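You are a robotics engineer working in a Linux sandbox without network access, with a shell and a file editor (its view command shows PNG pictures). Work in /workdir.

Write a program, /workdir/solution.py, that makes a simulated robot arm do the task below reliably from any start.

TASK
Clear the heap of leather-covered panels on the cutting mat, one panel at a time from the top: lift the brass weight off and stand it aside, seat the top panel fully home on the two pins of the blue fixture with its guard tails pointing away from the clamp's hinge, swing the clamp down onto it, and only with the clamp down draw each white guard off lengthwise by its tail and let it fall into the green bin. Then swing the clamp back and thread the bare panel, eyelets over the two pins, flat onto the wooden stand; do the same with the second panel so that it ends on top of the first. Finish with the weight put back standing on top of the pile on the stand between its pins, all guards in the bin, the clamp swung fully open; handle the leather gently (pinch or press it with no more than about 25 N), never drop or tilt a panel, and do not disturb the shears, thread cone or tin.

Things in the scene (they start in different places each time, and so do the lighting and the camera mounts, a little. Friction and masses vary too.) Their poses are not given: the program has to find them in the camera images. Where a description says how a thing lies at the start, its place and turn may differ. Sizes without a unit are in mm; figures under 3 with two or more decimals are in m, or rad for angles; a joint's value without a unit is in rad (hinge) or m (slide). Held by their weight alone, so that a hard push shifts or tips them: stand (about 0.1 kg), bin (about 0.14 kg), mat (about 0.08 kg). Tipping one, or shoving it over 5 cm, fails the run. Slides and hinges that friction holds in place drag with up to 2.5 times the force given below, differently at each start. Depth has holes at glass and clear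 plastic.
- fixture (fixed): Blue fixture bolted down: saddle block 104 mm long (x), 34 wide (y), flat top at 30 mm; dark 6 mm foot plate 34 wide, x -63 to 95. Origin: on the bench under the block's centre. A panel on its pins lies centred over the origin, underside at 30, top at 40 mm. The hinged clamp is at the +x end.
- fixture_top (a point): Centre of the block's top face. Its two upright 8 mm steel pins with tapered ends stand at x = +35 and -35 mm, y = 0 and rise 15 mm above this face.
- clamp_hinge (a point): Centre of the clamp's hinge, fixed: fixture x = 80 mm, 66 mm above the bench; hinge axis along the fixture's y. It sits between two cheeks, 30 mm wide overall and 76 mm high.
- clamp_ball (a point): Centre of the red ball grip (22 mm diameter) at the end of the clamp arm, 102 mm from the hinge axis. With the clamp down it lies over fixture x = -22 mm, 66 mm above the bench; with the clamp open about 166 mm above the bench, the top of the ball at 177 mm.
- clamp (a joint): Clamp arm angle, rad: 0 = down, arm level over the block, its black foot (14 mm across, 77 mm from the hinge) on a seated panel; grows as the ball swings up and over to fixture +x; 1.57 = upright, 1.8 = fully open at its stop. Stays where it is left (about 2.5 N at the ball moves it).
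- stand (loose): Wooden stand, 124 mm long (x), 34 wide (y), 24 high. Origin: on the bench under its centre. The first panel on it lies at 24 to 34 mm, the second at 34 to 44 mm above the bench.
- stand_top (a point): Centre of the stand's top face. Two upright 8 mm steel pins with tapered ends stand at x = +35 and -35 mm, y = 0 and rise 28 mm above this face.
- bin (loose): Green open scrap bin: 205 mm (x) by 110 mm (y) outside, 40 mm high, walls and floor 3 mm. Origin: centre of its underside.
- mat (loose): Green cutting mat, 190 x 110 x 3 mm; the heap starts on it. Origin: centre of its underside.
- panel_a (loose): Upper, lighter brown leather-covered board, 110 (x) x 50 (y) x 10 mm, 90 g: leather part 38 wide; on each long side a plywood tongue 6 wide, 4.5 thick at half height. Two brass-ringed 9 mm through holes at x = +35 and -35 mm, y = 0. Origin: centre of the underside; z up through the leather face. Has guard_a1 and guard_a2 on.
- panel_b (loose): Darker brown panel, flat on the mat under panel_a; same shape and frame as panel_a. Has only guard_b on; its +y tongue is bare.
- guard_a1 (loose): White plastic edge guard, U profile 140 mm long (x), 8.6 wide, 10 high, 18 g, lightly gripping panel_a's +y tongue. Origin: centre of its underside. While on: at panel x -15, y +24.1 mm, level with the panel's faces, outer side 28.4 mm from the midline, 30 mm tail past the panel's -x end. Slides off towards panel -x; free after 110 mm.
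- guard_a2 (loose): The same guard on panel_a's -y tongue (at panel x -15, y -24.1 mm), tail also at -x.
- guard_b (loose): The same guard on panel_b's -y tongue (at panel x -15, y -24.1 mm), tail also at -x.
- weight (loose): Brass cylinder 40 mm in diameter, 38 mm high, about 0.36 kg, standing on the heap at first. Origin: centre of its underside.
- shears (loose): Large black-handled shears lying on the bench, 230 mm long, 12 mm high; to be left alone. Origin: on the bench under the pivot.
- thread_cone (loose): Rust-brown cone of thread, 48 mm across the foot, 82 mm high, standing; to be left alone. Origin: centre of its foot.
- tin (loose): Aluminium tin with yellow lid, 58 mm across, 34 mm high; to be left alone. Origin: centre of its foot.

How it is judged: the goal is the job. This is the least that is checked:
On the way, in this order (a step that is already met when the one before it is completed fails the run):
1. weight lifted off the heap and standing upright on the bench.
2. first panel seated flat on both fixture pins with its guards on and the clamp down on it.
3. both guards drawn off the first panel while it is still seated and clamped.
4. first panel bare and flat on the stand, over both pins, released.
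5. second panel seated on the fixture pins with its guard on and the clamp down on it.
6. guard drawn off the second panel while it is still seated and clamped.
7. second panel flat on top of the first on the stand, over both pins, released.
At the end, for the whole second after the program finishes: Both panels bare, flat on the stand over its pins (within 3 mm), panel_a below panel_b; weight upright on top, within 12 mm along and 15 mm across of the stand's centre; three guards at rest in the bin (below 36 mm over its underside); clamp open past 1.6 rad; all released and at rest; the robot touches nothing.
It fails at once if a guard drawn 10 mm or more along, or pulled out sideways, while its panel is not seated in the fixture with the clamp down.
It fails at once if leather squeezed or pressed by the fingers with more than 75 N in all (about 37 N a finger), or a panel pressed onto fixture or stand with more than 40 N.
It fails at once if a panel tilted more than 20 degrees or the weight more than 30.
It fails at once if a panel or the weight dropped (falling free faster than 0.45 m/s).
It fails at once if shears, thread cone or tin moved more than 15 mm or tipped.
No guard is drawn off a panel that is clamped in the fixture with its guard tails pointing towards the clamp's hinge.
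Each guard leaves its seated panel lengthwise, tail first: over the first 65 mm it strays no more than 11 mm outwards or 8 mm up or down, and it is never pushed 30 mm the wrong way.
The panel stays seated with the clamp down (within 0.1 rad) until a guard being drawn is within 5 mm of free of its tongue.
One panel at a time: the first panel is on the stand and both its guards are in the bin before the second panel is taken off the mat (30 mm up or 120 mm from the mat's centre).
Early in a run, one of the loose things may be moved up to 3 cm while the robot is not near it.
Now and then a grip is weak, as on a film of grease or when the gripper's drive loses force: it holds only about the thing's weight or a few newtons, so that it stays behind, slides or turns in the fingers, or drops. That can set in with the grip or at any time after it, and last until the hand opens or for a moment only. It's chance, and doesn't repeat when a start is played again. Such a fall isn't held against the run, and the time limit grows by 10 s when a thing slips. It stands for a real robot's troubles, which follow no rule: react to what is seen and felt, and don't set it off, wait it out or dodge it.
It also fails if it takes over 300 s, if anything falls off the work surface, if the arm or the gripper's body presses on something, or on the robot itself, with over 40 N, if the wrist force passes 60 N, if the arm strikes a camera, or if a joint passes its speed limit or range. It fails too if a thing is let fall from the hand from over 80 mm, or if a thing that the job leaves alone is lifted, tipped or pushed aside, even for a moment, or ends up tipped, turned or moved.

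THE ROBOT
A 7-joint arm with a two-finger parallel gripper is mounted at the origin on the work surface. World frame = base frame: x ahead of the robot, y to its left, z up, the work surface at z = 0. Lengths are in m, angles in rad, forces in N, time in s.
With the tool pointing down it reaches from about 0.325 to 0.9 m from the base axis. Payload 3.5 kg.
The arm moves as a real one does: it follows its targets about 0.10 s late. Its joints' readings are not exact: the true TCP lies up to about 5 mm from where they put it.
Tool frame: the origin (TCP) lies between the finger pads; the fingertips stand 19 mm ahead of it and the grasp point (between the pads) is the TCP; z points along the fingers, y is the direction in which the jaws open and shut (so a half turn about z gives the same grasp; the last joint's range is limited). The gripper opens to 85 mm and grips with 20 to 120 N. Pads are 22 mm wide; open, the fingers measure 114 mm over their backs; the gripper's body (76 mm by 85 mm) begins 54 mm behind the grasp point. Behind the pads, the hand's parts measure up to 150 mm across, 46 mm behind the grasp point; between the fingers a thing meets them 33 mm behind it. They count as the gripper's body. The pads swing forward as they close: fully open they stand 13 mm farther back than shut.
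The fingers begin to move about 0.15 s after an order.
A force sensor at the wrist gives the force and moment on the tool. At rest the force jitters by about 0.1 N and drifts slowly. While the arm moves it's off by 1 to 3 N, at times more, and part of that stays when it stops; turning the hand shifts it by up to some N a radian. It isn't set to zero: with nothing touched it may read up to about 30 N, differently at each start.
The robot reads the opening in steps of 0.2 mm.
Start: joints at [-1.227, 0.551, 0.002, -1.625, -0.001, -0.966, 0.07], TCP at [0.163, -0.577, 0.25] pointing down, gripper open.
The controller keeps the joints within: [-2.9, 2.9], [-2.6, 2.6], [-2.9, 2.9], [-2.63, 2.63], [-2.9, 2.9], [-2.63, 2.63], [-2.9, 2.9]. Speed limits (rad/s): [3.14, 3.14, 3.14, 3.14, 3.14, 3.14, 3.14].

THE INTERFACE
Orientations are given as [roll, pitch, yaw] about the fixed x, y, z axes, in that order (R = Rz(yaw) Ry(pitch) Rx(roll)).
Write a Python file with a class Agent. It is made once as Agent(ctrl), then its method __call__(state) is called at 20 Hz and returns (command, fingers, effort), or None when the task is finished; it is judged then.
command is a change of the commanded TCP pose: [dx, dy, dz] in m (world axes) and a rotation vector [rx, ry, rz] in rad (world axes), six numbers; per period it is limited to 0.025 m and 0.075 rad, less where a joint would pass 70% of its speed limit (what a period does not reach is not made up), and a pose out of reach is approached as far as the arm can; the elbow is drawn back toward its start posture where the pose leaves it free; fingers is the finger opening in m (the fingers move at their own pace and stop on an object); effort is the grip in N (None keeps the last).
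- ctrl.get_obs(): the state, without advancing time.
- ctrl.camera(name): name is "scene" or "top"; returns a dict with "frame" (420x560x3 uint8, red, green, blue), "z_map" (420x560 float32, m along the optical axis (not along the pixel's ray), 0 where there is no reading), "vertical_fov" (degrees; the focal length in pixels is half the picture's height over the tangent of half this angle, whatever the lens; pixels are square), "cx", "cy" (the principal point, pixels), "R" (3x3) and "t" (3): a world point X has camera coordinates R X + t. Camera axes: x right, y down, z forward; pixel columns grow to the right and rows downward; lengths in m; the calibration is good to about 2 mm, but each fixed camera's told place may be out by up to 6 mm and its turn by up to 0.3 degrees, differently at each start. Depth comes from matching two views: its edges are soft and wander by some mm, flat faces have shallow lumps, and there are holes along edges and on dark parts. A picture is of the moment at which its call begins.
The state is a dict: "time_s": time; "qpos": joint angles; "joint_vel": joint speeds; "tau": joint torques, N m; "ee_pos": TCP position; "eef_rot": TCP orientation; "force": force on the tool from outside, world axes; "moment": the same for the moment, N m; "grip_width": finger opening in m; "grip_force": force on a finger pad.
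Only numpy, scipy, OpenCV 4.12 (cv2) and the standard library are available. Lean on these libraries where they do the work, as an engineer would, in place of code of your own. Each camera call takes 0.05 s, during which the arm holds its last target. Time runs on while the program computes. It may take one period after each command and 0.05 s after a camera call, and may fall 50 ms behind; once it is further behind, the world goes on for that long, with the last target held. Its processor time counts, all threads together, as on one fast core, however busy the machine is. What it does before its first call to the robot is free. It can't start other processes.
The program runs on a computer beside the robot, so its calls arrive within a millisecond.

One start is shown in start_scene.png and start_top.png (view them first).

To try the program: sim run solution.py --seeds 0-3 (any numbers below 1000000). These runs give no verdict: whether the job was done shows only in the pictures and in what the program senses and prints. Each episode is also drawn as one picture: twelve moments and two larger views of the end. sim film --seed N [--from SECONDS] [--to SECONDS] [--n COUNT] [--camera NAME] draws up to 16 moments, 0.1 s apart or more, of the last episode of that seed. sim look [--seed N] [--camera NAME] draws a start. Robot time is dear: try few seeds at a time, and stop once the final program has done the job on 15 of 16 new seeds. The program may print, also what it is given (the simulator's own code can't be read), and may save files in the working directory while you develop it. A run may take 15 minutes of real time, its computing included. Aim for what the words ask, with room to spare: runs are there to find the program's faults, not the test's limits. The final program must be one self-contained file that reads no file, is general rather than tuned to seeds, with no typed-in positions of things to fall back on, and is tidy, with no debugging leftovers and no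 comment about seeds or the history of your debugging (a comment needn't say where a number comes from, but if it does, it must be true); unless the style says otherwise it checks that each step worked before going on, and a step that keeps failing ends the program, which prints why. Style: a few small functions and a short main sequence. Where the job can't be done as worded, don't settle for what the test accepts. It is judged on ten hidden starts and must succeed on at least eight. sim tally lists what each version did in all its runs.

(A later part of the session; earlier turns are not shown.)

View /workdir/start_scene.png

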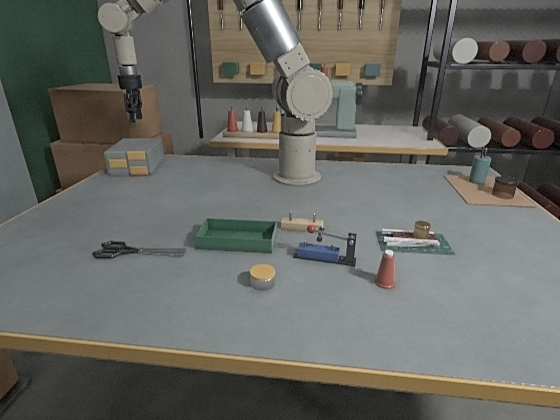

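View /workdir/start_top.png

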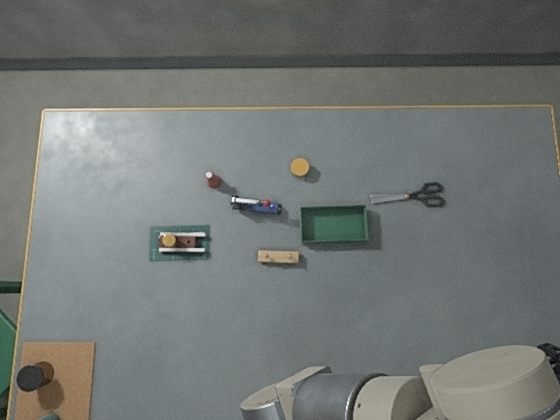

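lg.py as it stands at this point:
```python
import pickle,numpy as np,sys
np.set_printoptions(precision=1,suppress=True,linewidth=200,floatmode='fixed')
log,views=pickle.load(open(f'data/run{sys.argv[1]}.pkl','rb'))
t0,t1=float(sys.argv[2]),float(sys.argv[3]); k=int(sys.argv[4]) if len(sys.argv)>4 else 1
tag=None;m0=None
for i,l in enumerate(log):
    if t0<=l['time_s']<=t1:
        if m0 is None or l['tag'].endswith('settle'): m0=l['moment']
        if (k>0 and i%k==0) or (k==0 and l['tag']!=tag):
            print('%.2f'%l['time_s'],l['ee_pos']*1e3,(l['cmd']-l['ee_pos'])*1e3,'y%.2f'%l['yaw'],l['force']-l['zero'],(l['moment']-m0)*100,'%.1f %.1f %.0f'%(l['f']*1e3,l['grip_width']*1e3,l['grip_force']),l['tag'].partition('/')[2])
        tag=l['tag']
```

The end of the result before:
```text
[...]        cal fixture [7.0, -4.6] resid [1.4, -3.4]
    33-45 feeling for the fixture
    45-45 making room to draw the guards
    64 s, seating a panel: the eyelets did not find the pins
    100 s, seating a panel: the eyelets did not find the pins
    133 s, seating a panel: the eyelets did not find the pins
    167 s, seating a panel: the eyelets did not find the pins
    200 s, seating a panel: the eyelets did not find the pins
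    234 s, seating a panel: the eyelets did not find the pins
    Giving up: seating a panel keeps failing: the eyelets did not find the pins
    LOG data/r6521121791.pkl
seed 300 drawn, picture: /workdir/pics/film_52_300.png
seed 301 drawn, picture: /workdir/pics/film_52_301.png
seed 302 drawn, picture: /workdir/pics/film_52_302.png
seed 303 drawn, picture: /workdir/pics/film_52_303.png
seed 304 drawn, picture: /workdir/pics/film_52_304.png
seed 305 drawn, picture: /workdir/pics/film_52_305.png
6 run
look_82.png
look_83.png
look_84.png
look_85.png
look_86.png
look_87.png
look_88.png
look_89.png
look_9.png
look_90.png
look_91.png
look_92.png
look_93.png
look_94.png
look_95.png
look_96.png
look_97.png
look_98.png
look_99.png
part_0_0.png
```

```bash
cd /workdir && sed -n 302,360p p3_job.py; python3 lg.py 305 44 70 3
```

View /workdir/pics/film_52_305.png

```text
        yaw = arm.nearest_yaw(arm.yaw + np.pi / 2, first)
        yield from arm.move(yaw=yaw)
        yield from arm.pinch(size, effort)
        return (arm.tcp + jaw * ((first - arm.tcp) @ jaw))[:2]

    # ------------------------------------------------------------ the weight

    def lift_weight(self, centre):
        arm = self.arm
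        self.take("weight", np.r_[centre, arm.yaw], (-20, 20, -20, 20), self.weight_level)
        yield from arm.move(z=arm.tcp[2] + 7 * MM, speed=0.04)
        yield from arm.wait(0.25)
        if (arm.force - arm.zero)[2] > -1.2:
            raise Failed("the weight stayed behind")

    def weight_aside(self):
        """Take the weight off the heap, using it to compare the camera's measure with the arm's."""
        if not self.again:
            yield from self.look(self.weight)
        seen, level, top = self.weight_seen, self.weight_level, self.weight_level + WEIGHT_H
        pose = np.r_[self.weight, self.fixture[2] + np.pi / 2]
        if level == HEAP_TOP:
            for panel in self.panels:
                panel.pose = np.r_[self.weight, self.fixture[2]]
            felt = yield from self.feel_top(pose, top, 7 * MM)
            self.frame.add_height("heap", pose, felt - top)
        centre = yield from self.feel_centre(pose, top, level + 14 * MM, WEIGHT_D, 28 * MM, 35)
        self.frame.add("weight", seen, centre)
        yield from self.lift_weight(centre)
        yield from self.travel(self.spare_place(centre))
        placed = yield from self.set_down(0.0)
        self.weight_seen, self.weight_level = self.frame.to_camera(placed[:2]), 0.0
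        yield from self.look()
        if self.weight_level > 0 or dist(self.weight, placed) > 5 * MM:
            raise Failed("the weight is not where it was put")
        self.frame.add("weight aside", self.weight_seen, placed)

    def weight_on_pile(self):
        arm = self.arm
        if not self.weight_is_home():
            pose, level = np.r_[self.weight, self.stand[2]], self.weight_level
            yield from self.reach(pose, level + WEIGHT_H, level + 14 * MM, WEIGHT_D, 16 * MM)
            yield from arm.pinch(WEIGHT_D, 35)
            yield from self.lift_weight(shifted(pose, 0, to_local(pose, arm.tcp[:2])[1])[:2])
            yield from self.carry(self.stand, np.pi)
            yield from self.set_down(PILE_TOP)
            self.weight_seen, self.weight_level = self.frame.to_camera(self.stand[:2]), PILE_TOP
            yield from self.look()
        if not self.weight_is_home():
            raise Failed("the weight is not in the middle of the pile")

    def weight_is_home(self):
        return self.weight_level == PILE_TOP and dist(self.weight, self.stand) < 7 * MM

    # ------------------------------------------------------------ the fixture

    def swing_clamp(self, goal):
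        """Take the ball and swing the clamp until it is felt to stop."""
        arm, fixture = self.arm, self.fixture
44.11 [437.2 263.9 208.3] [-35.8  48.4  -1.7] y0.01 [0.1 0.2 1.6] [ 0.8 -0.4  0.5] 18.5 18.5 0 look/travel
44.26 [400.6 314.1 208.3] [-35.6  48.6  -1.7] y0.01 [1.3 0.5 0.5] [ 1.9 -1.7  0.1] 18.5 18.5 0 look/travel
44.41 [364.2 363.9 208.7] [-35.5  48.9  -2.0] y0.01 [ 1.4 -0.2 -0.7] [0.4 0.8 0.1] 18.5 18.5 0 look/travel
44.56 [328.1 413.5 208.6] [-30.3  42.0  -2.0] y0.01 [ 0.7 -0.2  0.4] [2.5 1.0 0.7] 18.5 18.5 0 look/travel
44.71 [296.6 456.3 208.1] [-14.2  20.3  -1.5] y0.01 [-0.9  1.7  0.1] [ 8.7  5.7 -0.2] 18.5 18.5 0 look/travel
44.86 [281.0 477.2 207.6] [-1.0  2.8 -0.9] y0.01 [-0.7  1.0  0.1] [7.2 5.4 0.1] 18.5 18.5 0 look/travel
45.01 [279.9 479.6 207.1] [ 0.1  0.4 -0.4] y0.01 [-0.1 -0.1  0.2] [1.1 0.8 0.1] 18.5 18.5 0 look
45.58 [280.1 479.9 206.6] [ 2.2 -2.8 -1.9] y0.02 [ 0.0 -0.1  0.1] [ 1.3 -0.1  0.1] 71.8 18.5 0 pick_panel/reach/travel
45.73 [282.2 478.3 205.0] [ 14.6 -19.8 -12.0] y0.09 [-0.9  1.6  1.0] [10.0  5.2 -0.5] 71.8 31.7 0 pick_panel/reach/travel
45.88 [297.1 459.4 193.2] [ 28.8 -38.5 -23.9] y0.24 [-1.5  2.2  0.9] [ 7.9  3.3 -2.5] 71.8 54.1 0 pick_panel/reach/travel
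46.03 [326.7 421.7 169.6] [ 33.5 -44.8 -28.3] y0.41 [0.9 0.3 0.4] [ 3.7 -7.8 -4.0] 71.8 71.6 0 pick_panel/reach/travel
46.18 [361.5 376.8 141.6] [ 33.1 -44.1 -28.3] y0.58 [0.3 0.3 0.5] [  5.0 -15.1  -5.9] 71.8 71.8 0 pick_panel/reach/travel
46.33 [396.2 332.5 113.5] [ 32.7 -43.9 -28.2] y0.75 [0.1 2.6 1.1] [  8.9 -21.6  -7.5] 71.8 71.8 0 pick_panel/reach/travel
46.48 [430.8 288.2  85.4] [ 32.5 -43.9 -18.7] y0.92 [ 0.9 -1.2  0.9] [ 13.6 -26.7  -7.5] 71.8 71.8 0 pick_panel/reach/travel
46.63 [462.6 242.5  64.4] [ 33.1 -39.8   2.2] y1.08 [-0.8 -0.9 -1.7] [ 16.7 -26.8  -6.9] 71.8 71.8 0 pick_panel/reach/travel
46.78 [496.4 201.2  65.7] [ 19.4 -24.3   1.0] y1.18 [-0.2 -1.7 -0.2] [ 18.9 -37.4  -4.6] 71.8 71.8 0 pick_panel/reach/travel
46.93 [516.7 174.4  66.1] [ 4.3 -4.3  0.5] y1.20 [ 0.5 -0.7 -0.4] [ 18.9 -39.3  -2.4] 71.8 71.8 0 pick_panel/reach/travel
47.08 [521.9 169.3  66.0] [-0.8  0.7 -3.6] y1.20 [-0.3  0.0  0.6] [ 29.1 -35.2  -2.1] 71.8 71.8 0 pick_panel/reach
47.23 [522.3 170.2  62.4] [ -1.2  -0.2 -18.0] y1.20 [-0.8  0.3  1.3] [ 28.9 -35.7  -1.7] 71.8 71.8 0 pick_panel/reach
47.38 [520.1 170.3  43.6] [ 1.1 -0.3 -3.6] y1.20 [0.0 0.0 0.0] [ 29.4 -34.0  -2.4] 71.8 71.8 0 pick_panel/reach
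47.53 [519.7 170.1  38.0] [ 1.4 -0.1 -0.9] y1.20 [-0.0  0.4  0.4] [ 28.8 -33.7  -3.1] 71.8 71.8 0 pick_panel/reach
47.68 [521.8 170.5  37.8] [-0.7 -0.5 -4.4] y1.20 [0.3 0.8 1.0] [ 29.0 -35.3  -2.3] 71.8 71.8 0 pick_panel/reach
47.83 [521.3 170.1  33.5] [-0.2 -0.1 -3.7] y1.20 [0.3 0.4 0.5] [ 28.9 -33.4  -2.3] 71.8 71.8 0 pick_panel/reach
47.98 [521.0 170.1  29.7] [ 0.1 -0.1 -0.6] y1.20 [0.3 0.6 0.4] [0.0 0.0 0.0] 71.8 71.8 0 pick_panel/pinch/settle
48.13 [521.1 170.0  28.9] [ 0.1 -0.0  0.2] y1.20 [0.1 0.5 0.6] [0.0 0.0 0.0] 71.8 71.8 0 pick_panel/pinch/settle
48.28 [521.5 170.2  29.3] [-0.4 -0.2 -0.2] y1.20 [0.1 0.5 0.6] [0.0 0.0 0.0] 71.8 71.8 0 pick_panel/pinch/settle
48.43 [521.5 170.2  29.2] [-0.3 -0.2 -0.1] y1.20 [-0.1  0.0 -0.0] [-0.2  0.4  0.7] 67.9 71.8 0 pick_panel/pinch
48.58 [521.3 170.1  29.1] [-0.2 -0.1 -0.0] y1.20 [ 0.0 -0.1 -0.1] [ 0.2  0.2 -0.3] 64.0 69.3 0 pick_panel/pinch
48.73 [521.2 170.1  29.0] [-0.1 -0.1  0.0] y1.20 [ 0.1 -0.0 -0.0] [ 0.2 -0.2  0.2] 60.1 65.3 0 pick_panel/pinch
48.88 [521.2 170.1  29.0] [-0.0 -0.1  0.0] y1.20 [ 0.1 -0.1  0.1] [ 0.2 -0.2 -0.3] 56.2 61.5 0 pick_panel/pinch
49.03 [521.1 170.1  29.0] [-0.0 -0.1  0.0] y1.20 [-0.0  0.0  0.0] [ 0.8  1.0 -0.0] 52.3 57.5 0 pick_panel/pinch
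49.18 [521.3 170.1  29.2] [-0.2 -0.1 -0.1] y1.20 [-1.0  0.2  4.5] [ 6.7 24.1  0.2] 49.8 55.2 22 pick_panel/pinch
49.33 [521.3 170.1  29.2] [-0.1 -0.1  0.6] y1.20 [-0.5  0.2  3.6] [ 4.1 14.1  0.7] 49.8 55.2 22 pick_panel
49.48 [520.8 170.0  29.4] [0.3 0.1 3.9] y1.20 [ 0.5 -0.2 -1.5] [-0.1 -0.8  1.1] 49.8 55.2 21 pick_panel
49.63 [520.6 169.8  32.4] [0.6 0.2 2.6] y1.20 [ 0.1  0.3 -1.4] [-0.2 -0.0  0.4] 49.8 55.2 21 pick_panel
49.78 [521.2 170.1  35.2] [-0.1 -0.1  6.4] y1.20 [ 0.2 -0.2 -1.1] [ 1.3 -2.0  0.2] 49.8 55.2 21 thread/travel
49.93 [520.1 169.7  40.9] [1.0 0.3 7.3] y1.20 [ 0.1 -0.1 -1.8] [-0.5  3.5  0.6] 49.8 55.2 21 thread/travel
50.08 [522.4 170.4  49.5] [-4.7 -4.4 -1.3] y1.20 [ 0.5  0.1 -0.5] [ 2.0 -3.0  0.4] 49.8 55.2 21 thread/travel
50.23 [518.0 166.7  48.2] [ -8.2 -24.5  -0.0] y1.22 [ 0.8  1.0 -1.2] [ 9.5 -5.2  0.6] 49.8 55.2 21 thread/travel
50.38 [508.5 142.6  47.9] [  3.7 -34.3   9.9] y1.25 [-0.5  1.1 -2.4] [9.3 6.1 0.8] 49.8 55.2 21 thread/travel
50.53 [510.7 105.9  57.0] [ 11.7 -31.2   8.2] y1.28 [-1.4  0.5 -1.9] [-2.4  6.0  1.0] 49.8 55.2 21 thread/travel
50.68 [522.3  73.2  66.4] [ 15.4 -31.4  -1.2] y1.32 [-1.4 -0.2 -0.3] [2.6 0.7 2.1] 49.8 55.2 22 thread/travel
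50.83 [537.0  39.9  66.1] [ 19.8 -29.2  -0.9] y1.36 [-0.2  0.4 -2.1] [4.2 0.3 2.9] 49.8 55.2 21 thread/travel
50.98 [555.6   8.8  65.8] [ 23.3 -27.0  -0.5] y1.41 [ 0.0 -0.6 -1.4] [ 5.5 -0.1  3.6] 49.8 55.2 21 thread/travel
51.13 [577.5 -20.1  65.5] [ 26.6 -24.4  -0.3] y1.45 [ 0.3  0.5 -2.1] [ 6.0 -0.4  4.8] 49.8 55.2 21 thread/travel
51.28 [602.4 -46.3  65.3] [ 30.0 -20.4   4.7] y1.49 [ 0.0 -0.1 -2.5] [ 7.4 -1.0  5.8] 49.8 55.2 21 thread/travel
51.43 [630.3 -68.6  69.0] [ 34.7 -13.8   1.2] y1.53 [-0.7  0.6  0.1] [8.3 0.9 7.3] 49.8 55.2 21 thread/travel
51.58 [663.0 -84.6  69.9] [32.7  2.5  0.3] y1.56 [ 0.2 -0.5 -0.7] [ 5.5 -0.1  8.7] 49.8 55.2 21 thread/travel
51.73 [692.7 -85.1  68.1] [12.0  9.0  2.1] y1.56 [ 1.3 -0.5 -1.0] [ 10.3 -14.6   9.0] 49.8 55.2 21 thread/travel
51.88 [702.1 -76.9  67.7] [3.0 1.0 2.6] y1.56 [ 0.1  0.5 -1.5] [0.0 0.0 0.0] 49.8 55.2 21 thread/settle
52.03 [703.5 -76.0  69.5] [1.5 0.2 0.7] y1.56 [-0.1  0.1 -1.3] [0.0 0.0 0.0] 49.8 55.2 21 thread/settle
52.18 [704.6 -76.4  70.9] [ 0.4  0.5 -0.7] y1.56 [ 0.1 -0.1 -1.1] [0.0 0.0 0.0] 49.8 55.2 21 thread/settle
52.33 [704.8 -75.9  70.5] [ 0.2  0.1 -0.3] y1.56 [ 0.0 -0.2 -1.4] [0.0 0.0 0.0] 49.8 55.2 21 thread/settle
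52.48 [704.9 -75.9  70.2] [ 0.1  0.0 -0.9] y1.56 [-0.1  0.0  0.0] [-0.0 -0.8  0.0] 49.8 55.2 21 thread/press
52.63 [704.8 -75.9  69.6] [ 0.2  0.0 -2.7] y1.56 [0.1 0.4 0.1] [ 0.3  0.7 -0.8] 49.8 55.2 21 thread/press
52.78 [704.7 -75.8  66.7] [ 0.4 -0.1 -2.2] y1.56 [-0.2  0.1 -0.1] [ 0.5 -0.2 -0.4] 49.8 55.2 21 thread/press
52.93 [704.8 -75.8  64.2] [ 0.2 -0.1 -1.1] y1.56 [-0.1 -0.0  0.1] [-0.3 -0.2 -0.6] 49.8 55.2 21 thread/press
53.08 [704.9 -75.8  62.9] [ 0.1 -0.1 -0.9] y1.56 [0.1 0.0 0.0] [-0.1 -0.6 -0.5] 49.8 55.2 21 thread/press
53.23 [705.1 -75.8  62.1] [-0.1 -0.1 -1.1] y1.56 [-0.0  0.0  0.1] [ 0.1 -0.4 -0.5] 49.8 55.2 21 thread/press
53.38 [705.1 -75.8  61.1] [-0.1 -0.0 -0.8] y1.56 [-0.4  0.2  1.5] [6.5 4.8 0.7] 49.8 55.2 22 thread/press
53.53 [705.2 -75.9  60.6] [-0.1  0.0 -0.4] y1.56 [-0.8  0.3  3.5] [16.6 15.4  2.7] 49.8 55.2 22 thread/press
53.68 [705.2 -75.9  60.5] [-0.1  0.0 -0.3] y1.56 [-0.9  0.3  4.1] [17.9 18.6  3.6] 49.8 55.2 22 thread/press
53.83 [705.2 -75.9  60.4] [-0.1  0.0  0.6] y1.56 [-0.9 -0.0  4.0] [14.6 16.6  1.9] 49.8 55.2 22 thread
53.98 [705.1 -75.9  60.6] [-0.1 -0.0  3.4] y1.56 [-0.5 -0.2  2.5] [ 3.7 11.2  1.8] 49.8 55.2 22 thread
54.13 [704.9 -75.6  62.8] [0.2 0.9 1.4] y1.56 [-0.1  0.4  0.6] [ 0.3  0.1 -0.3] 49.8 55.2 21 thread
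54.28 [705.0 -74.8  63.8] [0.0 1.4 0.4] y1.56 [-0.2 -0.2 -0.2] [0.0 0.0 0.0] 49.8 55.2 21 thread/settle
54.43 [705.2 -72.6  64.2] [-0.2 -0.8  0.0] y1.56 [-0.1  0.4 -0.1] [0.0 0.0 0.0] 49.8 55.2 21 thread/settle
54.58 [705.3 -73.5  64.7] [-0.2  0.2 -0.5] y1.56 [-0.1  0.0  0.2] [0.0 0.0 0.0] 49.8 55.2 21 thread/settle
54.73 [705.3 -73.4  64.6] [-0.2 -0.0 -1.4] y1.56 [ 0.0 -0.0 -0.2] [0.9 0.5 0.2] 49.8 55.2 21 thread/press
54.88 [704.8 -73.4  63.4] [ 0.3  0.0 -1.2] y1.56 [ 0.1 -0.1 -0.2] [ 0.3 -0.0  0.8] 49.8 55.2 21 thread/press
55.03 [704.8 -73.3  62.0] [ 0.2 -0.0 -0.9] y1.56 [ 0.3  0.0 -0.0] [ 0.2 -1.1  0.1] 49.8 55.2 21 thread/press
55.18 [705.0 -73.3  61.4] [ 0.1 -0.0 -0.7] y1.56 [-0.8  0.6  3.3] [ 6.3 18.7  1.1] 49.8 55.2 22 thread/press
55.33 [705.0 -73.4  61.3] [-0.0 -0.0 -0.3] y1.56 [-1.5  0.8  5.4] [10.1 34.6  1.4] 49.8 55.2 22 thread/press
55.48 [705.0 -73.4  61.3] [-0.0 -0.0  1.9] y1.56 [-1.4  0.6  4.6] [ 8.1 29.9  1.6] 49.8 55.2 22 thread
55.63 [705.1 -73.3  61.8] [-0.2 -0.7  2.5] y1.56 [ 0.2 -0.1 -0.3] [-0.9 -3.9  0.6] 49.8 55.2 22 thread
55.78 [705.3 -73.6  63.6] [-0.3 -4.8  0.6] y1.56 [0.1 0.2 0.1] [ 2.9 -0.8  0.8] 49.8 55.2 21 thread
55.93 [705.2 -78.0  64.2] [-0.2 -0.4  0.0] y1.56 [ 0.2 -0.4  0.0] [0.0 0.0 0.0] 49.8 55.2 21 thread/settle
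56.08 [705.2 -78.0  64.4] [-0.2 -0.3 -0.1] y1.56 [-0.2  0.6 -0.2] [0.0 0.0 0.0] 49.8 55.2 21 thread/settle
56.23 [705.1 -79.3  64.7] [-0.1  0.9 -0.5] y1.56 [-0.1 -0.2  0.0] [0.0 0.0 0.0] 49.8 55.2 21 thread/settle
56.38 [705.1 -78.5  64.4] [-0.1  0.2 -0.2] y1.56 [-0.0  0.3  0.0] [0.0 0.0 0.0] 49.8 55.2 21 thread/settle
56.53 [705.0 -78.4  64.3] [-0.1  0.1 -1.0] y1.56 [-0.0 -0.0  0.0] [-0.1  0.5  0.4] 49.8 55.2 21 thread/press
56.68 [704.7 -78.4  63.3] [ 0.3 -0.0 -1.1] y1.56 [-0.1 -0.2 -0.2] [-0.8  1.0  0.3] 49.8 55.2 21 thread/press
56.83 [704.7 -78.3  62.1] [ 0.3 -0.1 -0.9] y1.56 [-0.0 -0.1  0.0] [0.1 0.6 0.4] 49.8 55.2 21 thread/press
56.98 [704.9 -78.4  61.3] [ 0.1 -0.0 -0.7] y1.56 [-0.5  0.3  2.4] [ 2.5 12.1  1.1] 49.8 55.2 22 thread/press
57.13 [705.0 -78.4  61.2] [-0.0  0.0 -0.3] y1.56 [-1.5  0.6  5.4] [11.6 32.8  2.9] 49.8 55.2 22 thread/press
57.28 [705.0 -78.4  61.2] [-0.1  0.0  0.8] y1.56 [-1.5  0.6  4.9] [ 8.8 31.2  2.6] 49.8 55.2 22 thread
57.43 [704.9 -78.4  61.3] [-0.1 -0.0  2.9] y1.56 [-0.8 -0.1  2.2] [-3.5 14.9  1.8] 49.8 55.2 22 thread
57.58 [705.0 -78.2  63.2] [0.1 6.3 1.0] y1.56 [ 0.1 -0.3  0.1] [-2.0 -0.5  0.8] 49.8 55.2 22 thread
57.73 [705.5 -72.2  64.0] [-0.4  1.4  0.2] y1.56 [-0.0 -0.4 -0.0] [0.0 0.0 0.0] 49.8 55.2 21 thread/settle
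57.88 [705.7 -69.8  64.1] [-0.6 -1.1  0.1] y1.56 [ 0.2 -0.1 -0.0] [0.0 0.0 0.0] 49.8 55.2 21 thread/settle
58.03 [705.4 -70.3  64.3] [-0.4 -0.6 -0.1] y1.56 [ 0.2  0.0 -0.1] [0.0 0.0 0.0] 49.8 55.2 21 thread/settle
58.18 [705.2 -70.9  64.3] [-0.1  0.0 -0.1] y1.56 [-0.0 -0.3 -0.2] [0.0 0.0 0.0] 49.8 55.2 21 thread/settle
58.33 [705.1 -70.9  64.3] [ 0.0  0.0 -1.4] y1.56 [ 0.0  0.1 -0.1] [ 2.1 -0.1  0.1] 49.8 55.2 21 thread/press
58.48 [704.9 -71.3  63.5] [ 0.2  0.4 -1.6] y1.56 [-0.1  0.1  0.1] [2.0 0.3 0.3] 49.8 55.2 21 thread/press
58.63 [704.9 -71.2  62.0] [ 0.2  0.3 -1.1] y1.56 [-0.1 -0.1  0.2] [ 1.4 -0.8  0.0] 49.8 55.2 21 thread/press
58.78 [704.9 -71.1  61.4] [ 0.2  0.2 -0.4] y1.56 [-1.1  0.4  4.8] [ 3.4 22.7 -1.4] 49.8 55.2 22 thread/press
58.93 [704.9 -71.1  61.4] [ 0.1  0.2 -0.1] y1.56 [-1.5  0.4  6.0] [ 0.7 28.6 -1.7] 49.8 55.2 22 thread
59.08 [704.9 -71.1  61.4] [0.1 0.2 2.6] y1.56 [-1.5 -0.1  5.4] [-8.1 31.5 -1.6] 49.8 55.2 22 thread
59.23 [704.8 -70.6  62.4] [ 0.2 -5.2  1.8] y1.56 [ 0.1  0.2 -0.0] [1.8 1.6 0.4] 49.8 55.2 21 thread
59.38 [705.3 -73.6  63.7] [-0.4 -7.3  0.5] y1.56 [0.5 1.2 0.2] [0.0 0.0 0.0] 49.8 55.2 21 thread/settle
59.53 [704.8 -82.4  64.3] [ 0.1  1.6 -0.1] y1.56 [-0.1 -1.0  0.2] [0.0 0.0 0.0] 49.8 55.2 21 thread/settle
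59.68 [705.0 -81.3  64.3] [ 0.0  0.4 -0.1] y1.56 [0.2 0.4 0.1] [0.0 0.0 0.0] 49.8 55.2 21 thread/settle
59.83 [705.1 -80.8  64.3] [-0.1 -0.1 -0.1] y1.56 [ 0.0  0.5 -0.0] [0.0 0.0 0.0] 49.8 55.2 21 thread/settle
59.98 [705.1 -81.0  64.4] [-0.2  0.1 -1.2] y1.56 [-0.1 -0.2 -0.1] [-1.9  0.6  0.1] 49.8 55.2 21 thread/press
60.13 [704.9 -80.6  63.5] [ 0.1 -0.3 -1.3] y1.56 [-0.5 -0.3  0.0] [ 0.2  1.3 -0.3] 49.8 55.2 21 thread/press
60.28 [704.9 -80.9  62.2] [ 0.0  0.1 -1.0] y1.56 [-0.0 -0.1  0.3] [-0.7 -0.6 -0.5] 49.8 55.2 21 thread/press
60.43 [705.0 -80.9  61.4] [-0.0 -0.0 -0.7] y1.56 [-0.8  0.3  2.9] [ 2.7 13.9 -1.7] 49.8 55.2 22 thread/press
60.58 [705.0 -80.9  61.4] [-0.1  0.0 -0.3] y1.56 [-1.5  0.6  5.4] [ 7.0 30.0  0.7] 49.8 55.2 22 thread/press
60.73 [705.0 -80.9  61.4] [-0.1  0.0  1.8] y1.56 [-1.6  0.6  5.4] [ 6.3 31.2  1.2] 49.8 55.2 22 thread
60.88 [705.0 -80.9  61.8] [-0.4  0.7  2.4] y1.56 [-0.1  0.0 -0.2] [-0.1 -1.4  0.4] 49.8 55.2 21 thread
61.03 [704.9 -80.3  63.8] [-2.3  4.4  0.4] y1.56 [ 0.5 -0.3  0.3] [-4.9 -5.0  0.1] 49.8 55.2 21 thread
61.18 [702.5 -74.9  64.0] [ 0.0 -0.9  0.2] y1.56 [-0.2  0.7  0.2] [0.0 0.0 0.0] 49.8 55.2 21 thread/settle
61.33 [702.4 -75.7  64.2] [ 0.1 -0.1  0.0] y1.56 [-0.1 -0.6  0.0] [0.0 0.0 0.0] 49.8 55.2 21 thread/settle
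61.48 [702.5 -75.4  64.3] [-0.0 -0.5 -0.0] y1.56 [ 0.0 -0.1 -0.0] [0.0 0.0 0.0] 49.8 55.2 21 thread/settle
61.63 [702.5 -75.5  64.3] [ 0.0 -0.4 -0.6] y1.56 [ 0.1  0.2 -0.2] [ 1.5  0.3 -0.3] 49.8 55.2 21 thread/press
61.78 [702.8 -75.7  64.2] [-0.2 -0.1 -1.7] y1.56 [-0.0 -0.1  0.2] [ 0.0 -0.1 -0.6] 49.8 55.2 21 thread/press
61.93 [702.7 -75.7  62.9] [-0.2 -0.1 -1.3] y1.56 [ 0.1 -0.1  0.1] [ 0.1 -0.0 -0.0] 49.8 55.2 21 thread/press
62.08 [702.6 -75.8  61.7] [-0.1 -0.0 -1.1] y1.56 [-0.0  0.1  0.2] [ 1.2 -0.7  0.8] 49.8 55.2 21 thread/press
62.23 [702.7 -75.8  61.1] [-0.2  0.0 -0.6] y1.56 [-0.7  0.7  3.4] [ 7.8 11.1 -1.6] 49.8 55.2 22 thread/press
62.38 [702.8 -75.9  60.9] [-0.2  0.0 -0.4] y1.56 [-0.9  1.1  4.3] [12.5 14.8 -2.0] 49.8 55.2 22 thread/press
62.53 [702.8 -75.9  60.8] [-0.3  0.1 -0.0] y1.56 [-0.8  1.1  4.2] [11.8 10.9 -1.6] 49.8 55.2 22 thread
62.68 [702.9 -76.0  60.8] [-0.4  0.2  3.2] y1.56 [-0.0  0.8  3.7] [ 8.5 -2.7  0.0] 49.8 55.2 22 thread
62.83 [701.8 -76.1  62.4] [3.2 0.3 1.8] y1.56 [-0.4 -0.4 -0.1] [ 0.3  5.6 -0.4] 49.8 55.2 21 thread
62.98 [704.3 -76.3  64.3] [ 3.2  0.4 -0.1] y1.56 [-0.2 -0.1  0.1] [0.0 0.0 0.0] 49.8 55.2 21 thread/settle
63.13 [707.6 -75.6  64.2] [-0.1 -0.3  0.0] y1.56 [-0.3  0.2  0.2] [0.0 0.0 0.0] 49.8 55.2 21 thread/settle
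63.28 [707.5 -75.8  64.2] [ 0.0 -0.1 -0.0] y1.56 [-0.0 -0.1  0.4] [0.0 0.0 0.0] 49.8 55.2 21 thread/settle
63.43 [707.5 -75.8  64.1] [ 0.0 -0.1 -1.3] y1.56 [ 0.1 -0.1 -0.1] [ 0.8 -0.7  0.5] 49.8 55.2 21 thread/press
63.58 [707.2 -75.8  63.0] [ 0.3 -0.1 -1.2] y1.56 [-0.1 -0.3 -0.1] [ 0.6  1.0 -0.1] 49.8 55.2 21 thread/press
63.73 [707.5 -75.8  61.9] [-0.0 -0.1 -1.0] y1.56 [ 0.1 -0.0 -0.3] [ 0.9 -0.2  0.7] 49.8 55.2 21 thread/press
63.88 [707.7 -75.9  61.3] [-0.2 -0.0 -0.8] y1.56 [-1.2  0.4  3.8] [ 7.5 23.6  1.6] 49.8 55.2 22 thread/press
64.03 [707.7 -75.9  61.2] [-0.4 -0.0 -0.2] y1.56 [-2.0  0.5  6.2] [14.9 40.9  1.8] 49.8 55.2 22 thread/press
64.18 [707.7 -75.9  61.2] [-0.4 -0.0  2.2] y1.56 [-1.5  0.5  6.9] [14.6 32.6  1.4] 49.8 55.2 22 
64.33 [707.4 -75.8  62.0] [-0.1 -0.1  6.0] y1.56 [-0.1  0.1 -0.6] [ 1.8 -2.3 -0.0] 49.8 55.2 21 
64.48 [707.1 -76.1  67.2] [0.2 0.2 1.9] y1.56 [-0.4 -0.0 -0.1] [1.2 1.0 1.0] 49.8 55.2 22 travel
64.63 [707.1 -76.0  69.1] [0.2 0.1 1.1] y1.56 [-0.0 -0.2 -0.1] [ 1.1 -0.2  0.6] 49.8 55.2 21 travel
64.78 [707.2 -76.1  69.9] [ 3.8 -3.7  0.3] y1.56 [-0.1  0.1 -0.1] [1.1 0.9 0.4] 49.8 55.2 21 travel
64.93 [711.8 -78.6  71.4] [ 15.4 -21.4  -1.2] y1.56 [-1.3  1.0  0.1] [11.1  7.0  0.2] 49.8 55.2 22 travel
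65.08 [728.5 -99.1  71.2] [ 16.2 -33.4  -1.0] y1.56 [-0.4  1.3 -0.4] [ 7.8  0.3 -0.2] 49.8 55.2 21 travel
65.23 [ 745.3 -132.9   69.9] [ 10.2 -35.1   0.3] y1.56 [ 0.5  0.9 -0.3] [ 0.5 -2.9  0.2] 49.8 55.2 21 travel
65.38 [ 755.6 -168.9   69.3] [  4.1 -36.1   0.9] y1.56 [-0.4 -0.2 -0.1] [ 1.8 -3.6  1.1] 49.8 55.2 21 travel
65.53 [ 759.5 -206.0   69.1] [ -1.7 -36.1   1.1] y1.56 [ 0.8 -0.3  0.4] [ 1.0 -2.4  0.8] 49.8 55.2 21 travel
65.68 [ 757.5 -243.3   69.0] [ -6.6 -34.3  -5.1] y1.56 [ 0.8  0.0 -0.3] [ 1.6 -0.7 -0.0] 49.8 55.2 21 travel
65.83 [ 750.7 -279.2   63.9] [-11.7 -33.5  -1.7] y1.56 [ 0.7 -0.5  0.4] [-0.8 -4.0  0.2] 49.8 55.2 21 travel
65.98 [ 737.8 -313.4   60.0] [-15.1 -32.8   2.2] y1.56 [ 1.4 -0.3 -0.2] [ 0.6 -1.6  0.5] 49.8 55.2 21 travel
66.13 [ 721.7 -347.4   60.4] [-19.2 -29.9   1.8] y1.56 [-0.3 -0.6 -0.8] [-0.3  0.0  1.0] 49.8 55.2 21 travel
66.28 [ 702.0 -378.0   60.3] [-23.2 -27.9   1.9] y1.56 [-0.6  0.7  0.3] [ 0.3 -3.0  0.1] 49.8 55.2 21 travel
66.43 [ 678.3 -406.5   60.5] [-26.6 -24.9   1.8] y1.56 [-0.5 -0.3 -0.8] [-0.6 -0.9  0.8] 49.8 55.2 21 travel
66.58 [ 651.4 -432.3   60.5] [-28.9 -20.7  -5.9] y1.56 [-0.1 -0.3 -0.6] [-0.2 -0.5  1.0] 49.8 55.2 22 travel
66.73 [ 622.2 -454.0   54.1] [-31.9 -16.8  -3.8] y1.56 [-0.4 -1.2 -0.3] [-1.9 -2.4  0.3] 49.8 55.2 21 travel
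66.88 [ 589.4 -470.7   48.0] [-33.8 -13.6   2.2] y1.56 [ 0.2 -0.7 -0.2] [-0.3 -0.6  0.2] 49.8 55.2 21 travel
67.03 [ 555.3 -485.1   49.3] [-36.0  -7.3   1.0] y1.56 [-0.2 -0.5 -0.4] [-2.2 -0.4  0.3] 49.8 55.2 21 travel
67.18 [ 519.2 -493.2   49.6] [-36.9  -1.1   0.6] y1.56 [ 0.5 -0.5 -1.5] [-2.2 -1.1  0.6] 49.8 55.2 21 travel
67.33 [ 482.2 -495.3   50.0] [-36.8   5.9   0.3] y1.56 [ 0.4 -0.3  0.3] [-2.0  0.2  0.3] 49.8 55.2 21 travel
67.48 [ 445.6 -490.6   50.3] [-35.2  13.5  -0.1] y1.56 [-0.0 -1.4  0.9] [-2.7  0.6 -0.3] 49.8 55.2 21 travel
67.63 [ 410.9 -478.4   50.7] [-30.6  20.0  -0.5] y1.56 [-0.3 -1.6  0.2] [-3.0  1.8  0.3] 49.8 55.2 21 travel
67.78 [ 381.2 -460.0   51.2] [-14.8  13.8  -1.0] y1.56 [-0.6  0.2  0.6] [3.3 7.3 0.6] 49.8 55.2 21 travel
67.93 [ 366.9 -448.4   51.8] [-1.9  3.4 -1.6] y1.56 [-1.1  0.6 -0.0] [0.0 0.0 0.0] 49.8 55.2 21 set_down/settle
68.08 [ 366.5 -446.7   51.1] [-1.5  1.7 -0.9] y1.56 [ 0.2 -0.1  0.1] [0.0 0.0 0.0] 49.8 55.2 21 set_down/settle
68.23 [ 365.9 -445.9   50.4] [-0.9  0.9 -0.2] y1.56 [ 0.1 -0.3 -0.2] [0.0 0.0 0.0] 49.8 55.2 21 set_down/settle
68.38 [ 365.5 -445.3   50.2] [-0.5  0.3  0.0] y1.56 [ 0.2 -0.3 -0.1] [0.0 0.0 0.0] 49.8 55.2 21 set_down/settle
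68.53 [ 365.1 -444.9   50.1] [-0.1 -0.1  0.1] y1.56 [ 0.2 -0.2 -0.2] [0.0 0.0 0.0] 49.8 55.2 21 set_down/settle
68.68 [ 365.0 -444.9   50.0] [-0.0 -0.1 -2.2] y1.56 [ 0.0 -0.2  0.3] [-1.2 -0.8 -0.3] 49.8 55.2 22 set_down/press
68.83 [ 364.8 -444.6   47.6] [ 0.2 -0.4 -2.2] y1.56 [-0.2 -0.2  0.1] [ 0.1 -0.7  0.9] 49.8 55.2 21 set_down/press
68.98 [ 364.9 -444.7   45.2] [ 0.1 -0.3 -2.0] y1.56 [-0.2  0.1 -0.0] [0.0 0.2 0.0] 49.8 55.2 21 set_down/press
69.13 [ 365.0 -444.9   43.0] [ 0.0 -0.1 -2.2] y1.56 [-0.1  0.3  0.2] [-0.6 -0.3  0.7] 49.8 55.2 21 set_down/press
69.28 [ 365.0 -444.9   40.6] [ 0.0 -0.1 -2.4] y1.56 [-0.0 -0.1 -0.0] [-0.4 -0.1  0.1] 49.8 55.2 21 set_down/press
69.43 [ 365.0 -444.9   38.1] [-0.0 -0.1 -2.3] y1.56 [-0.0  0.2  0.0] [-0.5 -0.4  0.4] 49.8 55.2 21 set_down/press
69.58 [ 365.0 -445.0   35.7] [-0.0 -0.0 -2.1] y1.56 [-0.2  0.2  0.4] [-0.2 -0.2  0.3] 49.8 55.2 21 set_down/press
69.73 [ 365.0 -444.9   33.4] [-0.0 -0.1 -2.0] y1.56 [-0.2  0.1  0.2] [ 0.2 -0.5 -0.2] 49.8 55.2 21 set_down/press
69.88 [ 365.1 -445.0   31.3] [-0.1 -0.0 -2.4] y1.56 [-0.2  0.1 -0.1] [ 0.1 -0.1  0.4] 49.8 55.2 21 set_down/press
```

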